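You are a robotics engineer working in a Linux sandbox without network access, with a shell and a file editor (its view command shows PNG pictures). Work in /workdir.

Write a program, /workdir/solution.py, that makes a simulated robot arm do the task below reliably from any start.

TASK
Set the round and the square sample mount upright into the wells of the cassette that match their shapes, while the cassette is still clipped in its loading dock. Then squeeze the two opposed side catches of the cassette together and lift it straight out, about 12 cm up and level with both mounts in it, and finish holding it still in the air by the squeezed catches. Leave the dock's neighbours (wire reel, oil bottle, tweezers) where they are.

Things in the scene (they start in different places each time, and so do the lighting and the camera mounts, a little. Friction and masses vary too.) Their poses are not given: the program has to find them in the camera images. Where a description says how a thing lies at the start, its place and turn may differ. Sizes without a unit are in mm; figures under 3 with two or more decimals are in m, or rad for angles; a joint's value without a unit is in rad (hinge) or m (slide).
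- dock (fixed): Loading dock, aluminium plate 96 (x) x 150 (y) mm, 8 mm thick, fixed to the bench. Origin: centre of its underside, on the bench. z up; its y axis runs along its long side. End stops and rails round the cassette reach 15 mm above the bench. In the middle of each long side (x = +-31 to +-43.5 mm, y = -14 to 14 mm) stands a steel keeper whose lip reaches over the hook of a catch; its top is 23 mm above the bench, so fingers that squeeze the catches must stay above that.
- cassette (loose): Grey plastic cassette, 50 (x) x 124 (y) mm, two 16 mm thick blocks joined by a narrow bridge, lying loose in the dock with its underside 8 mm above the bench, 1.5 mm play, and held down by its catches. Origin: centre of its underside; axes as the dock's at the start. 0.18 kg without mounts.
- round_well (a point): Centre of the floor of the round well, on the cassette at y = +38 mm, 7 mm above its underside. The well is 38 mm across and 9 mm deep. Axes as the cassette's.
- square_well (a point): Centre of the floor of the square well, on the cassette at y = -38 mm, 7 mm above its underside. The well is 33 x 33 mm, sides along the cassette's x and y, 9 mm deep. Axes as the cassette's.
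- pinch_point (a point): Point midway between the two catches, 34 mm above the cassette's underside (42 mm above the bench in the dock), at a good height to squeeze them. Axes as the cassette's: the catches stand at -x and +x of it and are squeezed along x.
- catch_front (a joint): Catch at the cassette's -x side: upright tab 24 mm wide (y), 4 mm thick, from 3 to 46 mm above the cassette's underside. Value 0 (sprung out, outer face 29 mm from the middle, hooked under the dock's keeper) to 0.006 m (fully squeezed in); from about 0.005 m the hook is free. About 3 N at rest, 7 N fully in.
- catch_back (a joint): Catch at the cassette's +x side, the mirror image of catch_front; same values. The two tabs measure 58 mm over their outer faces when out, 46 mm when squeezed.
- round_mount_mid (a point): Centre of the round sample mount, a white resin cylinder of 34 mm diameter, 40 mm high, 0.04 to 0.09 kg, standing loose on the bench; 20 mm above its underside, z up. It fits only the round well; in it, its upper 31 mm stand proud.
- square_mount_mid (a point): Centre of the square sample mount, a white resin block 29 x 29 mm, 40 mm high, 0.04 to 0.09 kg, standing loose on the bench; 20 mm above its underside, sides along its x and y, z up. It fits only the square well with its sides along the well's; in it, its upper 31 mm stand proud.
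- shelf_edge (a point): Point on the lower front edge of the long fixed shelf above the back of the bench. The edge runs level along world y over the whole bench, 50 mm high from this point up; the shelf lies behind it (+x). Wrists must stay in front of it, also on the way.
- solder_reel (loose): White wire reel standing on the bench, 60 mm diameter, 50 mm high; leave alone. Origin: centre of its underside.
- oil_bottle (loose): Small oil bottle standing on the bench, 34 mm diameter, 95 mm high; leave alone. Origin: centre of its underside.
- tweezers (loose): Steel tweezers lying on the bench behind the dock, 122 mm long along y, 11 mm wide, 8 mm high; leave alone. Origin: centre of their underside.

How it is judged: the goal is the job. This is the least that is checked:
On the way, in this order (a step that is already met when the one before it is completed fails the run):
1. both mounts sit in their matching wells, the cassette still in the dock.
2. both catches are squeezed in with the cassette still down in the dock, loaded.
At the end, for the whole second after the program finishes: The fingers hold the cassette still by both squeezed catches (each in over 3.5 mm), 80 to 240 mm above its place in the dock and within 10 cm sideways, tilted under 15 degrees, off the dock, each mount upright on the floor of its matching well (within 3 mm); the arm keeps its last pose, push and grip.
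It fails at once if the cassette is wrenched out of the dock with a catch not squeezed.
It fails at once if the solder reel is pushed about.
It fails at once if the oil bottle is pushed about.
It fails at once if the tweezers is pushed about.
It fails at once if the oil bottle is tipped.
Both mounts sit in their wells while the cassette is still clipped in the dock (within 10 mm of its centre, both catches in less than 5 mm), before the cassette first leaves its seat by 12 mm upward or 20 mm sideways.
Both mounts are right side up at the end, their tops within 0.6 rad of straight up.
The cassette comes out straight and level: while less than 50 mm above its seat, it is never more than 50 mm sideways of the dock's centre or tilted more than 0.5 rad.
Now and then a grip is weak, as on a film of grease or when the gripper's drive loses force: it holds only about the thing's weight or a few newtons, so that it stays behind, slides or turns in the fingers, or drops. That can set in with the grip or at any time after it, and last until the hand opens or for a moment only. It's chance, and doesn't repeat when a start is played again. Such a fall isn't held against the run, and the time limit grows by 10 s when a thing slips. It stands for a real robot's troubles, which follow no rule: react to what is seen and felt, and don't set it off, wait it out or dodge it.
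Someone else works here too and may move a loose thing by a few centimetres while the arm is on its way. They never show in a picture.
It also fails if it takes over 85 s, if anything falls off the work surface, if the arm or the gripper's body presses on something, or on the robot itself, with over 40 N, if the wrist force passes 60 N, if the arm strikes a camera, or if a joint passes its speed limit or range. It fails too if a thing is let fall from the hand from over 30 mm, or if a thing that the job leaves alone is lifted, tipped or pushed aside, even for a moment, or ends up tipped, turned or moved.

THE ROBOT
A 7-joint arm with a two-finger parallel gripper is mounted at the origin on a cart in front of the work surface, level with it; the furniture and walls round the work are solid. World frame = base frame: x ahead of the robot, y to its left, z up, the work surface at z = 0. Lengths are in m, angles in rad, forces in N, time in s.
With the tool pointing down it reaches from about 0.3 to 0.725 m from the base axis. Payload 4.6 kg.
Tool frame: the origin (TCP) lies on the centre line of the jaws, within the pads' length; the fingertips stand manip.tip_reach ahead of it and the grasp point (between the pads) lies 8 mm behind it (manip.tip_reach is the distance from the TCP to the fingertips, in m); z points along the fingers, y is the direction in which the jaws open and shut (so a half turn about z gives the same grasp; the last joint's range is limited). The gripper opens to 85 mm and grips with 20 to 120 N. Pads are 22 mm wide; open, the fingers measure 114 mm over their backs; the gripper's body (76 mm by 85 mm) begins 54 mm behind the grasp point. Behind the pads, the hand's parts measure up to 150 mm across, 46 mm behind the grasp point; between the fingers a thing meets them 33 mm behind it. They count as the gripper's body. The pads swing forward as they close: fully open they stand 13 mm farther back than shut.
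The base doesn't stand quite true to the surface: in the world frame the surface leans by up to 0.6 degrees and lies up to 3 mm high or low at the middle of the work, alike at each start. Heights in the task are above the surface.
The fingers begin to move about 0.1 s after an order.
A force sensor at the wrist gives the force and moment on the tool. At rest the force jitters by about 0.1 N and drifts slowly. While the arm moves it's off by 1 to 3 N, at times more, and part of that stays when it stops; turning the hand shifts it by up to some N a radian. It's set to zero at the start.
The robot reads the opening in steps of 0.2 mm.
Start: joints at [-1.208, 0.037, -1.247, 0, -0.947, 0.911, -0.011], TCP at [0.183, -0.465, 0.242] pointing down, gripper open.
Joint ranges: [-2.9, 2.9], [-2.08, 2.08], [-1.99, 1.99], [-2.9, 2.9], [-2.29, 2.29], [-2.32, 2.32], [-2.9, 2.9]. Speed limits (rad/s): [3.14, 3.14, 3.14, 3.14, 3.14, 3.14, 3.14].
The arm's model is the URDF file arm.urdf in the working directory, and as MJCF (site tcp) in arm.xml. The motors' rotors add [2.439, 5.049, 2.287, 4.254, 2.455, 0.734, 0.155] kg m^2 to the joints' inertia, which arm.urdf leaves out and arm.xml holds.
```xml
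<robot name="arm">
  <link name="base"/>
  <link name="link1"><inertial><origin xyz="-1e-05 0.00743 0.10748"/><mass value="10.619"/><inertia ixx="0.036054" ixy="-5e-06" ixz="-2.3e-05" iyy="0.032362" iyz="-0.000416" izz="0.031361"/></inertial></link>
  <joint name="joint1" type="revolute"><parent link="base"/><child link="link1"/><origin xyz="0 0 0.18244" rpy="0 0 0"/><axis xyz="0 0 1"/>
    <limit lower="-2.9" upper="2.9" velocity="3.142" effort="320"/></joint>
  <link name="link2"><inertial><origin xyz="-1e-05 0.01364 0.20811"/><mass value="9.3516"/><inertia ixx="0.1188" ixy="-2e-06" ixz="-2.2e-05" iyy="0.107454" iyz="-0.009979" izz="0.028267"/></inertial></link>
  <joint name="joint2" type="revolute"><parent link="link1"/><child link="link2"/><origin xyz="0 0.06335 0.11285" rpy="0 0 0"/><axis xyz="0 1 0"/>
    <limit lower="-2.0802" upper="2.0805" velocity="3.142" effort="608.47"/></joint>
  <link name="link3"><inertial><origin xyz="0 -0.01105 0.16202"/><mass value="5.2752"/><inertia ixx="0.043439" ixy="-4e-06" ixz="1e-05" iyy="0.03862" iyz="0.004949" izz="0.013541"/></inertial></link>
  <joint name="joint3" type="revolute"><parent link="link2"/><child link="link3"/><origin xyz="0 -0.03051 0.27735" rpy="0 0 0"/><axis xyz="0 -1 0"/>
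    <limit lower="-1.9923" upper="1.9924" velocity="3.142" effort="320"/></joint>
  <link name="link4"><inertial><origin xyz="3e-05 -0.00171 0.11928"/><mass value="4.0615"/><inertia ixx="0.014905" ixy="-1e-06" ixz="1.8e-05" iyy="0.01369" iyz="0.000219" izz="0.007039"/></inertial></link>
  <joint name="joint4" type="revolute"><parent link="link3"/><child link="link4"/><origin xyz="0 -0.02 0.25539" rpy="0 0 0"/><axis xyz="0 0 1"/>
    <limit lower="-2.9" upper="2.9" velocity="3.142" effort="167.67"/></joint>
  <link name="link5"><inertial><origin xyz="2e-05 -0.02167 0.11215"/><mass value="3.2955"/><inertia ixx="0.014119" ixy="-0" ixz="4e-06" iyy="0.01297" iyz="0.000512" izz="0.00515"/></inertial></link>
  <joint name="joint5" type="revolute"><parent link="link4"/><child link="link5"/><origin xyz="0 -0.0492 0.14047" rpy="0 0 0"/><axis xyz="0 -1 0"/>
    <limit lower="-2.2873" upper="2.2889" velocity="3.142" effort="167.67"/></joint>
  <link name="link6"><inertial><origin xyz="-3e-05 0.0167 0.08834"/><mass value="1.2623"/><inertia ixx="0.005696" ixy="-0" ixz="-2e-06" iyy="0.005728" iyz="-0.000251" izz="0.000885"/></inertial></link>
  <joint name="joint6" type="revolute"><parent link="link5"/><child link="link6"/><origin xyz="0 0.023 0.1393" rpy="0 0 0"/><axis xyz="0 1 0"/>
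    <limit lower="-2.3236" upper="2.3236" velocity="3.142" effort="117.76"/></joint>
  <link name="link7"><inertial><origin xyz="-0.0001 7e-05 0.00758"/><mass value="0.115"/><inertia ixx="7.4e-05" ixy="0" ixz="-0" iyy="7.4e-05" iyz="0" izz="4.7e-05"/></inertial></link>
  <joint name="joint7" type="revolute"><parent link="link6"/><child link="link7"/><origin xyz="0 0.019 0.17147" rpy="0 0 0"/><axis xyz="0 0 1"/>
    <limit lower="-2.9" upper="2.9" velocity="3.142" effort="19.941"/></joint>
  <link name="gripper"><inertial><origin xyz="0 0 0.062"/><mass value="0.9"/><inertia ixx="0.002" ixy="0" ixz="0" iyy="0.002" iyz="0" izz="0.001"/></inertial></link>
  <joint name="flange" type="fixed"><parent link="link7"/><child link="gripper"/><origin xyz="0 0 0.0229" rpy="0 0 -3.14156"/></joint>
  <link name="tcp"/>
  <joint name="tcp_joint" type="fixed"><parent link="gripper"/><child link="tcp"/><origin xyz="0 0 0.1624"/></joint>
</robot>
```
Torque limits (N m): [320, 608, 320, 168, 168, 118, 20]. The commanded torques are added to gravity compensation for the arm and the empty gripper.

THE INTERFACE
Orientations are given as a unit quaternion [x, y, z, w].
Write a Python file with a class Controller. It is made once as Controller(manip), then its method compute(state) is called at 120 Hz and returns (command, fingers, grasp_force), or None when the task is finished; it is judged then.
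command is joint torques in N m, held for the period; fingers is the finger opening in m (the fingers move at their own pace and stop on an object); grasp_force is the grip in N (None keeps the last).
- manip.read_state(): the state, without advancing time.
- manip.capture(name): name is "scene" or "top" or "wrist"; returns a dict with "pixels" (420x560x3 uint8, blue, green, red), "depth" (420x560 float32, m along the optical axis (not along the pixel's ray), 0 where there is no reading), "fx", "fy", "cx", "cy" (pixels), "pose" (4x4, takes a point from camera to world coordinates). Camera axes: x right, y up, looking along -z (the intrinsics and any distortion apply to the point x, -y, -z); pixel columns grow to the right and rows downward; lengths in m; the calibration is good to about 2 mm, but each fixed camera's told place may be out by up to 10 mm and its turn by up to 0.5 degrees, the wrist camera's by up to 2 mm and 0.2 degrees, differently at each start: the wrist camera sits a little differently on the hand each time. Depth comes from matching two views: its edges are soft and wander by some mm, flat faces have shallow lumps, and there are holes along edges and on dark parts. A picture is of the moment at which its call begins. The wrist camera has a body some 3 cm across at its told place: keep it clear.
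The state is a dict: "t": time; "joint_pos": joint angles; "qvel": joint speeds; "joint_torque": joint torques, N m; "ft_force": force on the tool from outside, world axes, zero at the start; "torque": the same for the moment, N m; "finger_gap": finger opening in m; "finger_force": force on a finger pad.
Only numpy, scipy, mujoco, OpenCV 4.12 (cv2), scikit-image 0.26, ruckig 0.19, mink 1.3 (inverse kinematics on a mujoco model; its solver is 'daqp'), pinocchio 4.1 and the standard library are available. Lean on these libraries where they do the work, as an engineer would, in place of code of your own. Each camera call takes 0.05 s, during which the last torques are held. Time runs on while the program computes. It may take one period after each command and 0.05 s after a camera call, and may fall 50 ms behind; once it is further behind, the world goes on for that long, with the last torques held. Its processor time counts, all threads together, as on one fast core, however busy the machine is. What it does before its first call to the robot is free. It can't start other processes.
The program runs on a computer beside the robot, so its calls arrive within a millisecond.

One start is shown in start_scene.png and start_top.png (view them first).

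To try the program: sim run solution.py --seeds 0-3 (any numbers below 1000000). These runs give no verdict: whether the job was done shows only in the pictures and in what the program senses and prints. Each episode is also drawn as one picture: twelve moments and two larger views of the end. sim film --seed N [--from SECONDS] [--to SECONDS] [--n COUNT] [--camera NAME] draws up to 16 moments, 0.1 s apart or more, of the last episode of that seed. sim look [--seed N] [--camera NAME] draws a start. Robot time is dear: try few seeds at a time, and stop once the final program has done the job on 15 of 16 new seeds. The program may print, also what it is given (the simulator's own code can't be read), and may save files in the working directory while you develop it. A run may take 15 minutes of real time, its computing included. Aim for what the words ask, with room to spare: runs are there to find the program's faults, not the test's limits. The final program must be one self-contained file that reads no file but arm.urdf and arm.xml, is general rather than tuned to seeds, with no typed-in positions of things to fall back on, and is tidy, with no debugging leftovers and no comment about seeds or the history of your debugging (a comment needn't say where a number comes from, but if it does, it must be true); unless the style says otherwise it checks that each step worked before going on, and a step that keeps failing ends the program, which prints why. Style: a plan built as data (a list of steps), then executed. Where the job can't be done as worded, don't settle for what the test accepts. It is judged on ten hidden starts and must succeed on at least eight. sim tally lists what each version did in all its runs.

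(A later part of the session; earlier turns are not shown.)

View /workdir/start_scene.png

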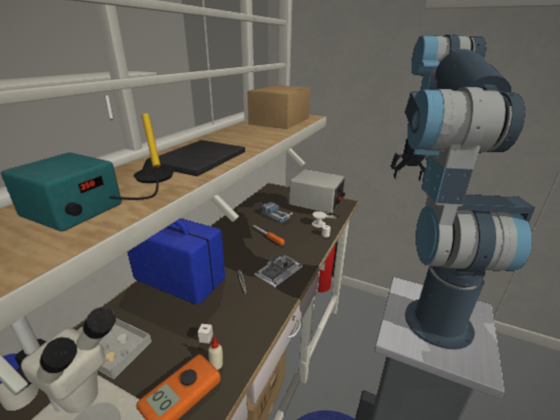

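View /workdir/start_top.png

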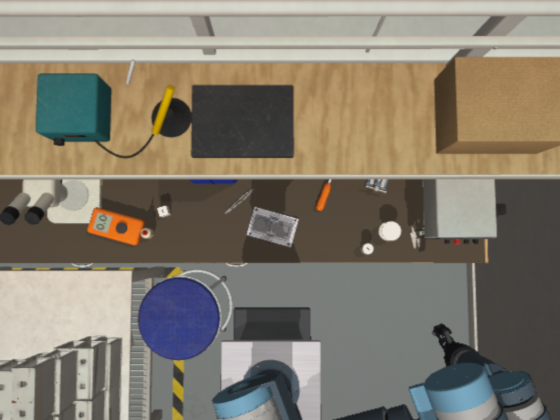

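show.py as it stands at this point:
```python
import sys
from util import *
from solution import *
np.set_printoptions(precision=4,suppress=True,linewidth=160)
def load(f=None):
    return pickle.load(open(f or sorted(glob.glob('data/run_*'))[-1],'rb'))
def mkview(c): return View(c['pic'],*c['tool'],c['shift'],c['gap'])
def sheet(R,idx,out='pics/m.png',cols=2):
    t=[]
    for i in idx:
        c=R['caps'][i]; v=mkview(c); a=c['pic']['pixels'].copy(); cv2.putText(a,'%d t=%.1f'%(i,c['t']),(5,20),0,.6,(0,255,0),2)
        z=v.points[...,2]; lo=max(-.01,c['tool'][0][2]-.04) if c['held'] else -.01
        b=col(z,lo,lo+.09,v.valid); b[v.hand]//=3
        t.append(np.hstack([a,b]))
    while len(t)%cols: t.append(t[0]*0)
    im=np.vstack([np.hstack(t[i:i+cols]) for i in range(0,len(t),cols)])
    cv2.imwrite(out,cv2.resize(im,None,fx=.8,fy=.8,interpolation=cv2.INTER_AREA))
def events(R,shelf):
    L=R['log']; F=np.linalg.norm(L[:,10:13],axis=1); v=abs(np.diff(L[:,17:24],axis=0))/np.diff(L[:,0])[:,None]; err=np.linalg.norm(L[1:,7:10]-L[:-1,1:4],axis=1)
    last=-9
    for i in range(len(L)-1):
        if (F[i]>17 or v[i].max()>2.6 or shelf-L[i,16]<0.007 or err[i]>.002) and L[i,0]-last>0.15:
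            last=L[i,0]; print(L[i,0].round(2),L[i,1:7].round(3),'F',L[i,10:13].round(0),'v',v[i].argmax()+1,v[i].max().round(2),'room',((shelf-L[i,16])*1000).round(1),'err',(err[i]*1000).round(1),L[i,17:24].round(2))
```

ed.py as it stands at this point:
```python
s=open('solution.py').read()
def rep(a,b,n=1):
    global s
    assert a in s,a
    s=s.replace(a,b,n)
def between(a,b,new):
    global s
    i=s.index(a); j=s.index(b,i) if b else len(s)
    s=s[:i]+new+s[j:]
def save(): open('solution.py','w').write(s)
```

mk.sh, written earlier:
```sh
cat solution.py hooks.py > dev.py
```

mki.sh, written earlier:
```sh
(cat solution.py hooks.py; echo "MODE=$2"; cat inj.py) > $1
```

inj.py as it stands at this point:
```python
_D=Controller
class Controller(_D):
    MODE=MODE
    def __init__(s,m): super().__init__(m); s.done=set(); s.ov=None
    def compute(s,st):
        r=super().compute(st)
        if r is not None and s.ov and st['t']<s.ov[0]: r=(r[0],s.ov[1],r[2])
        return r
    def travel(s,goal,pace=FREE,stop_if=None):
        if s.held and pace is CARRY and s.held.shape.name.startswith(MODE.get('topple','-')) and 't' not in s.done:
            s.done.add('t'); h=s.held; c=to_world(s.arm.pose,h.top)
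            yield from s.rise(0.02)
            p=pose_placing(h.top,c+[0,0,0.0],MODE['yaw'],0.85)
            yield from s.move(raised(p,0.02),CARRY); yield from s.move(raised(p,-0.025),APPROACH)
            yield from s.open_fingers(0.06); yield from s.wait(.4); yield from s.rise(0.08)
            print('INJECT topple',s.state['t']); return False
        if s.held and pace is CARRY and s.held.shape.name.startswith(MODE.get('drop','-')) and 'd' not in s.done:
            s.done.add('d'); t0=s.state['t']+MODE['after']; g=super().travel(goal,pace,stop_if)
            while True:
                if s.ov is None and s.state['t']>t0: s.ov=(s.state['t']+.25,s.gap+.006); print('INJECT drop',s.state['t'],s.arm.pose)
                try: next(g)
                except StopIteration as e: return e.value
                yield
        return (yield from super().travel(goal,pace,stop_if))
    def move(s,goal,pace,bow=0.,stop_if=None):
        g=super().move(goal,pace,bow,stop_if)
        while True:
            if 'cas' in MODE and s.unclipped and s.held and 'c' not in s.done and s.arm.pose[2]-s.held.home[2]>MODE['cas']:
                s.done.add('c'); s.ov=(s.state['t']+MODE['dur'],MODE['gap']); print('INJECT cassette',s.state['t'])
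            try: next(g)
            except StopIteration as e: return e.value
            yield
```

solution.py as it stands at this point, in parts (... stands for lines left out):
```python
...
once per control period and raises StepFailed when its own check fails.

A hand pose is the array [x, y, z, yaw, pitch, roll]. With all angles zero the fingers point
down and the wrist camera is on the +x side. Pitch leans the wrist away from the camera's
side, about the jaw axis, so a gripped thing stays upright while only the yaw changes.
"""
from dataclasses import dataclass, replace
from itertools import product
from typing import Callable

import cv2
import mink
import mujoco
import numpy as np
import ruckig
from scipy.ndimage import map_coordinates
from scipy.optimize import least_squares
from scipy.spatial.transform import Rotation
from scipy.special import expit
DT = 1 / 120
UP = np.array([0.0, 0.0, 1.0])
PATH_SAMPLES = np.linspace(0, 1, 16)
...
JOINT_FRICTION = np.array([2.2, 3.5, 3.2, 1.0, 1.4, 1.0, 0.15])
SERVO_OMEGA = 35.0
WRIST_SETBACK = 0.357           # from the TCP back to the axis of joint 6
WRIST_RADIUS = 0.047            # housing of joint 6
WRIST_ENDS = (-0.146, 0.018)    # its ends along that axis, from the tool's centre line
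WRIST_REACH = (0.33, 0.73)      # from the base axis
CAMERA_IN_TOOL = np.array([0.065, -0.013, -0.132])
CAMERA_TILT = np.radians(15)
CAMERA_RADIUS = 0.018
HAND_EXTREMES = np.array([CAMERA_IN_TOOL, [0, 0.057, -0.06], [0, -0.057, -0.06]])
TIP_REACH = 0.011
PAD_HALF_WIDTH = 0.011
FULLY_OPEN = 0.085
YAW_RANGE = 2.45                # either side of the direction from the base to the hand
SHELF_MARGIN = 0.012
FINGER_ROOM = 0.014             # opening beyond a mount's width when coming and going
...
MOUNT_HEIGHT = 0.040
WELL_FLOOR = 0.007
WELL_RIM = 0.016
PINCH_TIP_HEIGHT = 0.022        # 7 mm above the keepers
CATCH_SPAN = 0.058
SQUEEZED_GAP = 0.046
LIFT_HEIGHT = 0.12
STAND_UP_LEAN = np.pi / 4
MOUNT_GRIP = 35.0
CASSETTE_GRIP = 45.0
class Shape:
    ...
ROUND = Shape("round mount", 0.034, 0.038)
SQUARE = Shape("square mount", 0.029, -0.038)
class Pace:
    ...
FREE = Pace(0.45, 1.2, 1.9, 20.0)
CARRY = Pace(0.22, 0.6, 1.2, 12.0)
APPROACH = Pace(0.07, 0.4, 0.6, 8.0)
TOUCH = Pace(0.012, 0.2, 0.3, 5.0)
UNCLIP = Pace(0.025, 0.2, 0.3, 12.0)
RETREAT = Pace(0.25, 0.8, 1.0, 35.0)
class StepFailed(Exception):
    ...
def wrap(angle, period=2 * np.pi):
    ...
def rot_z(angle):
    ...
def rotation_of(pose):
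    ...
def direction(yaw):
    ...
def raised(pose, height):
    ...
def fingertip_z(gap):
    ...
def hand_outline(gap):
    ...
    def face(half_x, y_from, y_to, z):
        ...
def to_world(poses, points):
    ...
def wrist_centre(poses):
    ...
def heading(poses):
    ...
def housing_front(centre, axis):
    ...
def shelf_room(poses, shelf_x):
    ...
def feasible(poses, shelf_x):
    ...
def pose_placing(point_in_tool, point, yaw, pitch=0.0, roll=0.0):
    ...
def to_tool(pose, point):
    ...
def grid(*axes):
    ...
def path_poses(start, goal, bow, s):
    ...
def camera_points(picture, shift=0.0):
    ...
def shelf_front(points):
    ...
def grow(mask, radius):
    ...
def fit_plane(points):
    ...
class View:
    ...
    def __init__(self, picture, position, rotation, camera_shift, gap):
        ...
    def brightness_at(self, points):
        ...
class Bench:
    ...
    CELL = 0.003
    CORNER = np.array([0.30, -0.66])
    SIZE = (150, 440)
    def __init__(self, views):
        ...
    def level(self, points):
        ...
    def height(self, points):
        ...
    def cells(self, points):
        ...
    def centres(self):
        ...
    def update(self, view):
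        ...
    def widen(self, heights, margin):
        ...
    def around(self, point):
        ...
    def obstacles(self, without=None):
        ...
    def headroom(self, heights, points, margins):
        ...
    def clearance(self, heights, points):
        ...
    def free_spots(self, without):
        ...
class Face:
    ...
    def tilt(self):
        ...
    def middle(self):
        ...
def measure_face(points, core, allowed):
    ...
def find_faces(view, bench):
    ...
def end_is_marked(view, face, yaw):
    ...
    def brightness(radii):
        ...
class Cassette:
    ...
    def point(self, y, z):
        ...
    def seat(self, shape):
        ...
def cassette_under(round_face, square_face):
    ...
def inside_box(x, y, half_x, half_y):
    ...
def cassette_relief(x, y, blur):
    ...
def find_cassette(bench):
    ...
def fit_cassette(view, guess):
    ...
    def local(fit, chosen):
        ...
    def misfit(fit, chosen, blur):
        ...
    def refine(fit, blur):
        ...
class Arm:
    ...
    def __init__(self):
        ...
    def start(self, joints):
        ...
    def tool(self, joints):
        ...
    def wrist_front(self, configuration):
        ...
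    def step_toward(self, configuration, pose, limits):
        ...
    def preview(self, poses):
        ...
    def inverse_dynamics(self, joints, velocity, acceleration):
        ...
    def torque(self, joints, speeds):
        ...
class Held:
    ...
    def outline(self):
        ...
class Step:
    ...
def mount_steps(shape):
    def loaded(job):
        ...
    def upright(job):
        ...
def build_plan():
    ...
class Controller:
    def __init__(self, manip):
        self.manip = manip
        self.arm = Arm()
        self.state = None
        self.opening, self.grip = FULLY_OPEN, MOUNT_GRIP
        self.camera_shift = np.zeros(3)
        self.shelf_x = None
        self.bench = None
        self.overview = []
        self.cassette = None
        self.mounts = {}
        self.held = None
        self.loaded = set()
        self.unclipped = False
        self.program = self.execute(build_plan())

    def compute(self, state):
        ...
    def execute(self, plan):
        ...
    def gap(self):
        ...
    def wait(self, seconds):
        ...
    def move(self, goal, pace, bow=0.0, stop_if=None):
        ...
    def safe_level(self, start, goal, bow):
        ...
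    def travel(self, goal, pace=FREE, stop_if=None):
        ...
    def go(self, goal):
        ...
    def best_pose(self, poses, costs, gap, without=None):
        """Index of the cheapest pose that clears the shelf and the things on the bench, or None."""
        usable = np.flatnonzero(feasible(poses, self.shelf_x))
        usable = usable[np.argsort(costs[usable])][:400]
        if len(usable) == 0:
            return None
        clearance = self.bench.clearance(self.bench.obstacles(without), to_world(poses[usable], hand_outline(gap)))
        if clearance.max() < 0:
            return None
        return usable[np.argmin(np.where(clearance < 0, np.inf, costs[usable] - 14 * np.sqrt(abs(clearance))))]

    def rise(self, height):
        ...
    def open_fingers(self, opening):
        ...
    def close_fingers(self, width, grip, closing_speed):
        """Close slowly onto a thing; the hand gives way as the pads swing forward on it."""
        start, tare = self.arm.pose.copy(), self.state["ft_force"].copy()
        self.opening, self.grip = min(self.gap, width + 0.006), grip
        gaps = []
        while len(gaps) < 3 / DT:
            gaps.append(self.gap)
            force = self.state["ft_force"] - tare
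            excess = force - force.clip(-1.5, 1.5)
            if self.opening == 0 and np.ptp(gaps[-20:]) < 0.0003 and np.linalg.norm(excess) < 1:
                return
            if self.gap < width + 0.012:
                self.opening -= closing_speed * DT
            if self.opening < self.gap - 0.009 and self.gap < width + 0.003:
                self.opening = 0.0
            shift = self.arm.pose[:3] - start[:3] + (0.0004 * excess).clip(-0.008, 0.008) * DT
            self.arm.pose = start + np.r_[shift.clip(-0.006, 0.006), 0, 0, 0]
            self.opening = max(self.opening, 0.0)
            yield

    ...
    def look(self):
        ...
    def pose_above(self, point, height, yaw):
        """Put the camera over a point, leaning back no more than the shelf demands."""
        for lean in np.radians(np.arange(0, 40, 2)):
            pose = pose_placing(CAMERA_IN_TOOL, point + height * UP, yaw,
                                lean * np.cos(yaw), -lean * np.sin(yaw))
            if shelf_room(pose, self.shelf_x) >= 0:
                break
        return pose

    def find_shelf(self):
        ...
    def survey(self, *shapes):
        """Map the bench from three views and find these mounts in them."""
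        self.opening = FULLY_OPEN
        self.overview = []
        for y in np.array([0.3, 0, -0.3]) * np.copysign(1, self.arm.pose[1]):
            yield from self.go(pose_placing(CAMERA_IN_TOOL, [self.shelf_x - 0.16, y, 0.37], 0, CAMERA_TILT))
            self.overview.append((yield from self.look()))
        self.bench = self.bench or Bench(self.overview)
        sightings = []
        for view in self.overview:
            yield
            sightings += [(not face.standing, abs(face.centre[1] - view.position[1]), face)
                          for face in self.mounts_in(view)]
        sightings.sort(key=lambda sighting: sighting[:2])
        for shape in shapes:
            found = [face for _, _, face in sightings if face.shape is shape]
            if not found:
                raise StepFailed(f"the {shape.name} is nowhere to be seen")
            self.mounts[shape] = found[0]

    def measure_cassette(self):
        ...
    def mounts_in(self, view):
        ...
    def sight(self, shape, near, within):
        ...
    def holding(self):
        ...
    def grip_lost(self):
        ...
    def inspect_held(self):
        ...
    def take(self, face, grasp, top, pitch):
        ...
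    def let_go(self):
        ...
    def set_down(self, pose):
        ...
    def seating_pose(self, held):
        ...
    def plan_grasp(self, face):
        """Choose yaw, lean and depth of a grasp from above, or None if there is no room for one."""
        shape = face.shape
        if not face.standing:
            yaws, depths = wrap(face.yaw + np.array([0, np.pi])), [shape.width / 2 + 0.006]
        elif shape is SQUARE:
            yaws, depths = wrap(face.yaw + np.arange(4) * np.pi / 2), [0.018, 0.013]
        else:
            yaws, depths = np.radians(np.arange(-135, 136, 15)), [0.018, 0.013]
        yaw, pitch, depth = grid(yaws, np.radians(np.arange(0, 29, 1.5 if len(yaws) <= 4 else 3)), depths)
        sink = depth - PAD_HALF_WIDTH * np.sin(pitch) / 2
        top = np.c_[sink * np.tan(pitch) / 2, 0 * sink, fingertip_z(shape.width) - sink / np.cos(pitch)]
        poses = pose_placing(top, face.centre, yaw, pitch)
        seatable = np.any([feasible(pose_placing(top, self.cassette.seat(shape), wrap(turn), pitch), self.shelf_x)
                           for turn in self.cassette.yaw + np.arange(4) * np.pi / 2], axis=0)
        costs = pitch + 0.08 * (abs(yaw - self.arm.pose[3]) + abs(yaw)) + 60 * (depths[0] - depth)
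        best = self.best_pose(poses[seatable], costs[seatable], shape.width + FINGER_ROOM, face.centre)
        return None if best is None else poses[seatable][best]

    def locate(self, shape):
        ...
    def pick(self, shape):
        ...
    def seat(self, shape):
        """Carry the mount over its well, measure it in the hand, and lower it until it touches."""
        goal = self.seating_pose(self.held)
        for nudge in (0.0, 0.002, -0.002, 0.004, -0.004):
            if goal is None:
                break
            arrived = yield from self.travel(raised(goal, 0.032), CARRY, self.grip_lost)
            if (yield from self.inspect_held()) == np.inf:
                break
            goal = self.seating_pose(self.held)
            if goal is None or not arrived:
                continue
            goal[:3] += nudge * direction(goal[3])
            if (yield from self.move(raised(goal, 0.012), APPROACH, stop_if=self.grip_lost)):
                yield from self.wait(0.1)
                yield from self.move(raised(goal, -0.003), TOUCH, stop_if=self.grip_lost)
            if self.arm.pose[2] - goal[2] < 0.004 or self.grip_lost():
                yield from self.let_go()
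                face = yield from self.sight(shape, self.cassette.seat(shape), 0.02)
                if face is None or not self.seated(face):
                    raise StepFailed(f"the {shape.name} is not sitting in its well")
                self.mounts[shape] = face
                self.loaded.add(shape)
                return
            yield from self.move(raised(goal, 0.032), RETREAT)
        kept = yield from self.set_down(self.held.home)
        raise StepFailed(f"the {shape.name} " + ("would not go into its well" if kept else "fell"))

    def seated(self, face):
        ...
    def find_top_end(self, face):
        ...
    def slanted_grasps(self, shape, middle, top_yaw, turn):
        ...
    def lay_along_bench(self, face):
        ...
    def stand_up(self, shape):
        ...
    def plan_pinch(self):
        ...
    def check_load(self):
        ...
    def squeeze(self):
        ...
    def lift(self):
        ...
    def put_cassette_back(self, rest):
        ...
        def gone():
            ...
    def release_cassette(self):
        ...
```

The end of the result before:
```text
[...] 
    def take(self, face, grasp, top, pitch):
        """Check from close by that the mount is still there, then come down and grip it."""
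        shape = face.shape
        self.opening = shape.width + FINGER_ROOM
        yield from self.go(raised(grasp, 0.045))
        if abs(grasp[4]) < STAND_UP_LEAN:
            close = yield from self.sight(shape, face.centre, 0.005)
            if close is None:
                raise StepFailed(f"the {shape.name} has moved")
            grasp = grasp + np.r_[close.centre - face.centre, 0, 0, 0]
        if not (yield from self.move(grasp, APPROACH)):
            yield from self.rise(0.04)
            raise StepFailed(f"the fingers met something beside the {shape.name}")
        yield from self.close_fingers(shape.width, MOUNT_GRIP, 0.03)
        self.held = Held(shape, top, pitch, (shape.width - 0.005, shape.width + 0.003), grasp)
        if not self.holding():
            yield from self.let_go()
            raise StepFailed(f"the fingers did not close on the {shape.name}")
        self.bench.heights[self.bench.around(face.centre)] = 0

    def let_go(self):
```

```bash
cd /workdir; python - <<'E'
from show import *
ims=[]
for f in sorted(glob.glob('data/cap_*'))[:2]:
    d=pickle.load(open(f,'rb'))
    row=[]
    for n in('top','scene'):
        P=cloud(d[n])[d[n]['depth']>0]; P=P[(P[:,0]>.38)&(P[:,0]<.7)&(P[:,2]<.32)&(abs(P[:,1])<.7)&(P[:,2]>-.02)]
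        m=P[(P[:,1]<-.45)&(P[:,2]>.08)&(P[:,0]<.6)]; print(n,'psu',np.percentile(m,[1,50,99],axis=0).T.round(3).tolist())
        m=P[(P[:,1]>.42)&(P[:,2]>.1)&(P[:,0]<.62)]; print(n,'scope',len(m) and np.percentile(m,[1,50,99],axis=0).T.round(3).tolist())
        H=np.zeros((80,350)); np.maximum.at(H,(((.7-P[:,0])/.004).astype(int).clip(0,79),((.7-P[:,1])/.004).astype(int).clip(0,349)),P[:,2]); ims.append(cv2.resize(col(H,0,.3,H>0),None,fx=4,fy=4,interpolation=0))
cv2.imwrite('pics/m.png',np.vstack(ims))
R=load('data/run_1799222923_62.pkl'); print(R['heights'][60:100,45:60].max(0))
E
```

View /workdir/pics/m.png

```text
top psu [[0.483, 0.54, 0.599], [-0.671, -0.574, -0.495], [0.085, 0.138, 0.147]]
top scope [[0.53, 0.592, 0.619], [0.593, 0.629, 0.697], [0.148, 0.271, 0.318]]
scene psu [[0.475, 0.529, 0.599], [-0.679, -0.531, -0.486], [0.081, 0.116, 0.13]]
scene scope [[0.512, 0.565, 0.617], [0.608, 0.658, 0.696], [0.122, 0.235, 0.318]]
top psu [[0.47, 0.535, 0.599], [-0.661, -0.56, -0.483], [0.084, 0.128, 0.137]]
top scope [[0.506, 0.583, 0.619], [0.603, 0.635, 0.695], [0.14, 0.261, 0.319]]
scene psu [[0.484, 0.536, 0.598], [-0.68, -0.532, -0.5], [0.081, 0.119, 0.129]]
scene scope [[0.523, 0.574, 0.617], [0.593, 0.652, 0.689], [0.125, 0.233, 0.319]]
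[0.     0.     0.     0.     0.     0.     0.     0.0978 0.1011 0.0676 0.01   0.0097 0.0093 0.0096 0.0088]
```

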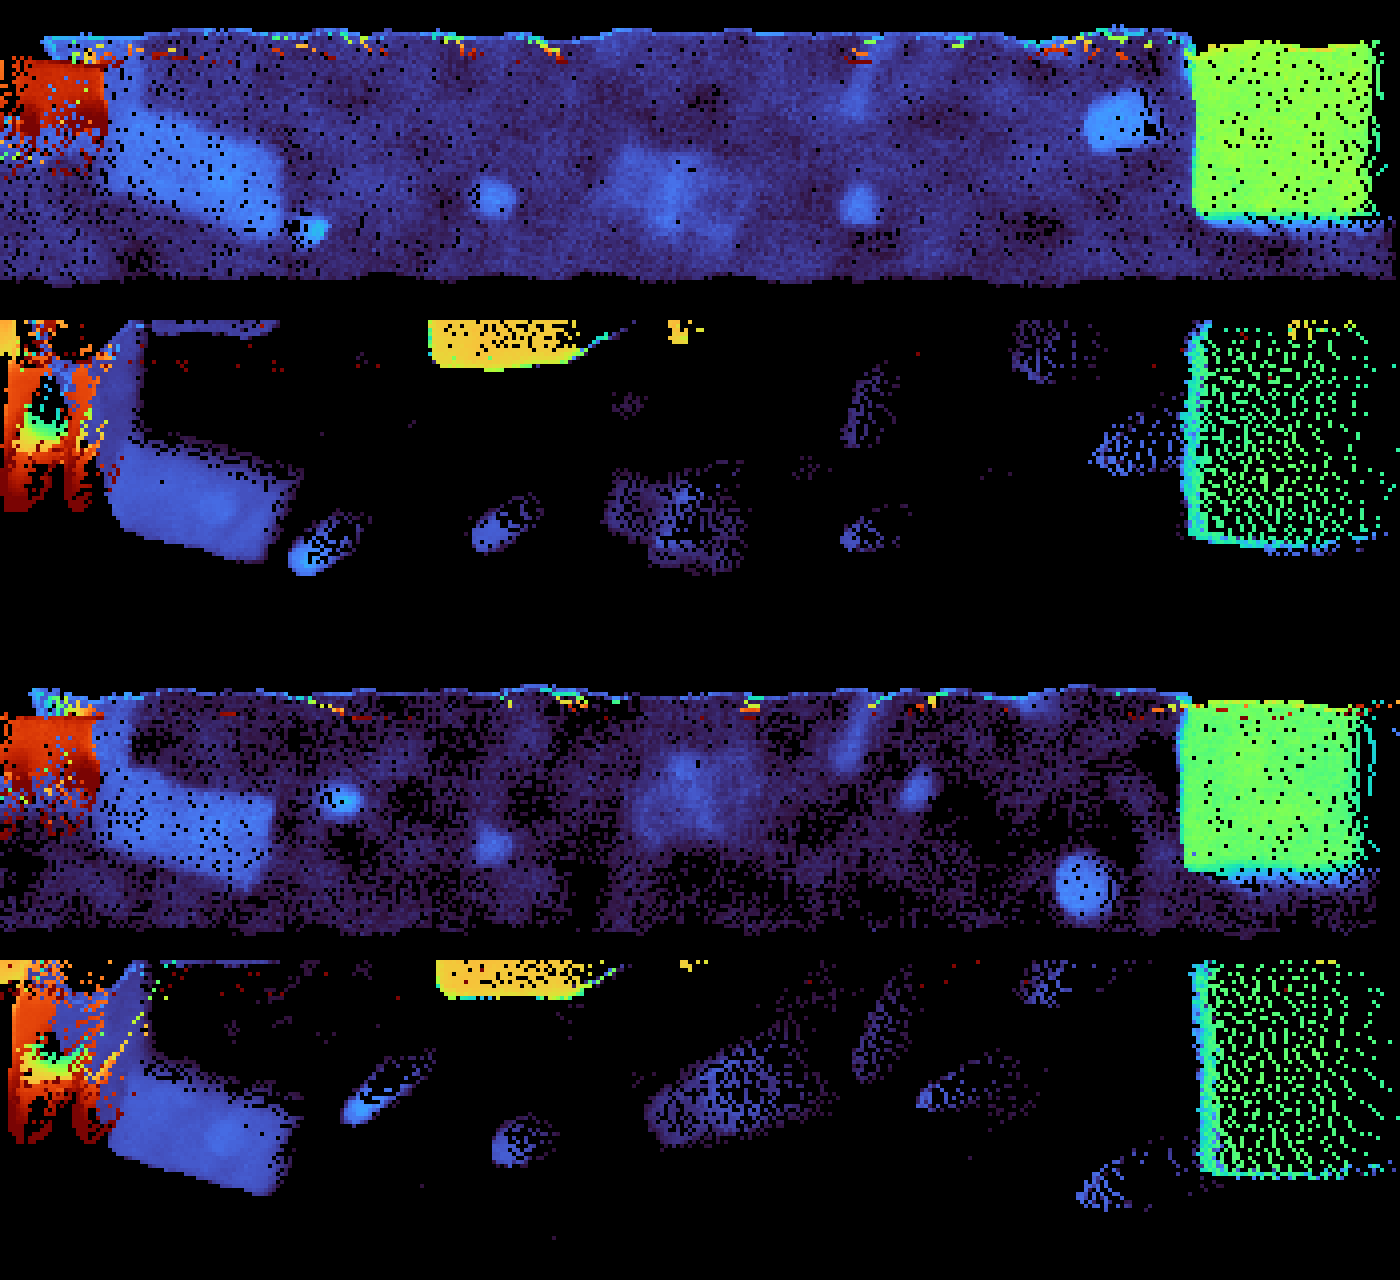

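```bash
cd /workdir; python - <<'E'
from ed import *
rep("usable = np.flatnonzero(feasible(poses, self.shelf_x))","usable = np.flatnonzero(feasible(poses, self.shelf_x) & np.isfinite(costs))")
rep('''        best = self.best_pose(poses[seatable], costs[seatable], shape.width + FINGER_ROOM, face.centre)
        return None if best is None else poses[seatable][best]''','''        best = self.best_pose(poses, np.where(seatable, costs, np.inf), shape.width + FINGER_ROOM, face.centre)
        return None if best is None else poses[best]''')
rep('''        for lean in np.radians(np.arange(0, 40, 2)):
            pose = pose_placing(CAMERA_IN_TOOL, point + height * UP, yaw,
                                lean * np.cos(yaw), -lean * np.sin(yaw))''','''        camera = [min(point[0], self.shelf_x - 0.03), point[1], point[2] + height]
        for lean in np.radians(np.arange(0, 40, 2)):
            pose = pose_placing(CAMERA_IN_TOOL, camera, yaw, lean * np.cos(yaw), -lean * np.sin(yaw))''')
rep('''        """Map the bench from three views and find these mounts in them."""
        self.opening = FULLY_OPEN
        self.overview = []
        for y in np.array([0.3, 0, -0.3]) * np.copysign(1, self.arm.pose[1]):
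            yield from self.go(pose_placing(CAMERA_IN_TOOL, [self.shelf_x - 0.16, y, 0.37], 0, CAMERA_TILT))
''','''        """Map the bench from three views and find these mounts. A repeat looks from other places."""
        self.opening = FULLY_OPEN
        self.overview = []
        back, aside = next(self.survey_offsets)
        for y in np.array([0.3, 0, -0.3]) * np.copysign(1, self.arm.pose[1]) + aside:
            yield from self.go(pose_placing(CAMERA_IN_TOOL, [self.shelf_x - back, y, 0.37], 0, CAMERA_TILT))
''')
rep("        self.overview = []\n        self.cassette","        self.overview = []\n        self.survey_offsets = cycle([(0.16, 0.0), (0.18, 0.05), (0.14, -0.05)])\n        self.cassette")
rep("import product","import cycle, product")
rep('''            if self.gap < width + 0.012:
                self.opening -= closing_speed * DT
            if self.opening < self.gap - 0.009 and self.gap < width + 0.003:
                self.opening = 0.0
''','''            if self.gap < width + 0.012:
                stalled = self.opening < self.gap - 0.009 and self.gap < width + 0.003
                self.opening = 0.0 if stalled else max(0.0, self.opening - closing_speed * DT)
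''')
rep("            self.opening = max(self.opening, 0.0)\n","")
between("        for nudge in (0.0, 0.002","            if (yield from self.move(raised(goal, 0.012)",'''        nudges, nudge = cycle([0.002, -0.002]), 0.0
        for attempt in range(5):
            if goal is None:
                break
            arrived = yield from self.travel(raised(goal, 0.032), CARRY, self.grip_lost)
            slip = yield from self.inspect_held()
            if slip == np.inf:
                break
            goal = self.seating_pose(self.held)
            if goal is None or not arrived:
                continue
            if attempt and slip < 0.0015:
                nudge = next(nudges)
            goal[:3] += nudge * direction(goal[3])
''')
save()
E
sh mk.sh; sh mki.sh inj1.py "dict(drop='square',after=1.3,cas=0.06,dur=0.4,gap=0.07)"; sh mki.sh inj2.py "dict(topple='round',yaw=0.1,cas=0.03,dur=2.5,gap=0.0575)"; sed -i 's/raised(p,-0.025),APPROACH/raised(p,-0.025),replace(APPROACH,speed=.025,force_limit=4)/' inj.py inj2.py
sim run inj1.py --seeds 5; sim run inj2.py --seeds 4
```

```text
seed 5: ran (48.77 s, 0.05 s of it while the program computed)
  peaks (forces smoothed over 0.04 s; joint_speed as a share of its limit): {'wrist_N': 15.47, 'joint_speed': 0.61}
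  printed:
      11.9 round mount  [-0.3  0.5 -2.5] 0.011 
      11.9 grasp [0.4409 0.2762 0.0328 0.     0.     0.    ] [0.018]
      12.7 round mount  [-0.   0.1 -0.2] 0.006 
      14.9 round mount held [ 0.5  0.1 -0.6] 0.008 
      18.1 round mount held [0.2 0.  0.1] 0.006 
      20.9 round mount  [-0.2  0.3 -0.2] 0.007 
      22.4 square mount  [-0.3  1.1 -2.3] 0.007 
      22.4 grasp [ 0.4681 -0.3142  0.0351  0.2314  0.      0.    ] [0.018]
      23.2 square mount  [ 0.1  0.6 -0.2] 0.006 
      25.4 square mount held [ 0.5 -0.2 -0.5] 0.009 
    INJECT drop 26.7083 [ 0.4788 -0.2225  0.0899  0.0769  0.     -0.    ]
      27.1 square mount held None None None
    28.2 s: 'seat square mount' failed: the square mount fell
      28.9 square mount  [ 61.3  27.3 -13.1] 0.008 LYING 0.51
      30.3 grasp [ 0.5456 -0.1504  0.0216  0.5059  0.      0.    ] [0.]
      31.6 square mount  [ 1.3  0.7 -0.1] 0.004 LYING 0.55
    33.0 s: 'stand up square mount' failed: the fingers met something beside the square mount
      33.9 square mount  [  0.8   0.1 -13.3] 0.004 LYING 0.57
      35.4 grasp None False
    35.4 s: 'stand up square mount' failed: there is no room to move the lying square mount
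      37.0 square mount  [  0.    0.1 -13.3] 0.006 LYING 0.57
      38.6 grasp None False
    38.6 s: 'stand up square mount' failed: there is no room to move the lying square mount
      40.1 square mount  [ -0.1  -0.2 -13.3] 0.011 LYING 0.60
      41.7 grasp None False
    41.7 s: 'stand up square mount' failed: there is no room to move the lying square mount
      43.3 square mount  [  0.3   0.2 -13.3] 0.008 LYING 0.50
      44.8 grasp [ 0.5468 -0.1503  0.0217  0.4989  0.      0.    ] [0.]
      46.1 square mount  [ 0.   0.7 -0.2] 0.007 LYING 0.53
    47.4 s: 'stand up square mount' failed: the fingers met something beside the square mount
    Giving up: 'stand up square mount' failed 5 times.
    shelf 0.6231 min room mm 26.2 shift [-0.8846 -1.2441  0.    ] Cassette(origin=array([ 0.5053, -0.0236,  0.0106]), yaw=np.float64(-0.19733984884635003), dip=0.0)
    data/run_1799223591_393.pkl
seed 5 drawn, picture: /workdir/pics/film_15_5.png
1 run
seed 4: ran (27.36 s)
  peaks (forces smoothed over 0.04 s; joint_speed as a share of its limit): {'wrist_N': 9.57, 'joint_speed': 0.75}
  printed:
      11.9 round mount  [ 0.7 -1.2 -2.1] 0.008 
      11.9 grasp [0.5832 0.1552 0.0334 0.2618 0.2094 0.    ] [0.018]
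      12.7 round mount  [0.3 1.  0.1] 0.008 
      14.9 round mount held [ 0.3 -0.1 -0.5] 0.006 
    INJECT topple 22.475
      22.6 round mount held None None None
    23.5 s: 'seat round mount' failed: the round mount fell
      24.9 round mount  [43.9  7.5 -1.9] 0.004 
      24.9 grasp None False
    24.9 s: 'pick round mount' failed: there is no room to grasp the round mount
      25.3 round mount  [-0.1  0.1 -2.1] 0.016 
      25.3 grasp None False
    25.3 s: 'pick round mount' failed: there is no room to grasp the round mount
      25.6 round mount  [ 0.  -0.  -2.1] 0.015 
      25.6 grasp None False
    25.6 s: 'pick round mount' failed: there is no room to grasp the round mount
      25.8 round mount  [-0.1 -0.2 -2.1] 0.013 
      25.8 grasp None False
    25.8 s: 'pick round mount' failed: there is no room to grasp the round mount
      26.1 round mount  [ 0.2  0.  -2.1] 0.023 
      26.1 grasp None False
    26.1 s: 'pick round mount' failed: there is no room to grasp the round mount
    Giving up: 'pick round mount' failed 5 times.
    shelf 0.6232 min room mm 18.2 shift [ 0.1622 -0.4441  0.    ] Cassette(origin=array([ 0.5105, -0.0414,  0.0094]), yaw=np.float64(-0.20755942663215965), dip=0.0)
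    data/run_1799223622_927.pkl
seed 4 drawn, picture: /workdir/pics/film_16_4.png
1 run
```

```bash
cd /workdir; python - <<'E'
from show import *
A=load('data/run_1799223591_393.pkl');B=load('data/run_1799223622_927.pkl')
R=dict(caps=[c for c in A['caps'] if 27<c['t']<34]+[c for c in B['caps'] if 24<c['t']<25]); sheet(R,range(len(R['caps'])))
for r in A['log'][(A['log'][:,0]>32)&(A['log'][:,0]<32.7)][::8]: print(r[0].round(2),r[1:7].round(3),r[10:13].round(1))
E
```

View /workdir/pics/m.png

```text
32.01 [ 0.546 -0.15   0.05   0.506  0.     0.   ] [-0.2 -1.8  0.3]
32.08 [ 0.546 -0.15   0.045  0.506  0.     0.   ] [-0.5 -1.6  0.1]
32.14 [ 0.546 -0.15   0.041  0.506  0.     0.   ] [-0.3 -2.2 -0. ]
32.21 [ 0.547 -0.15   0.036  0.506  0.     0.   ] [ 0.3 -0.9 -0.1]
32.28 [ 0.547 -0.15   0.031  0.506  0.     0.   ] [ 0.1 -1.1 -0.4]
32.34 [ 0.547 -0.15   0.027  0.506  0.     0.   ] [-4.  -3.3  8.4]
32.41 [ 0.547 -0.15   0.026  0.506  0.     0.   ] [-7.6 -5.9 14.2]
32.48 [ 0.547 -0.15   0.027  0.506  0.     0.   ] [-6.2 -5.6  8. ]
32.54 [ 0.547 -0.15   0.031  0.506  0.     0.   ] [-1.8 -1.9 -1.3]
32.61 [ 0.547 -0.15   0.038  0.506  0.     0.   ] [ 0.4 -1.5 -0.3]
32.67 [ 0.547 -0.15   0.048  0.506  0.     0.   ] [-0.5 -1.2  0.4]
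```

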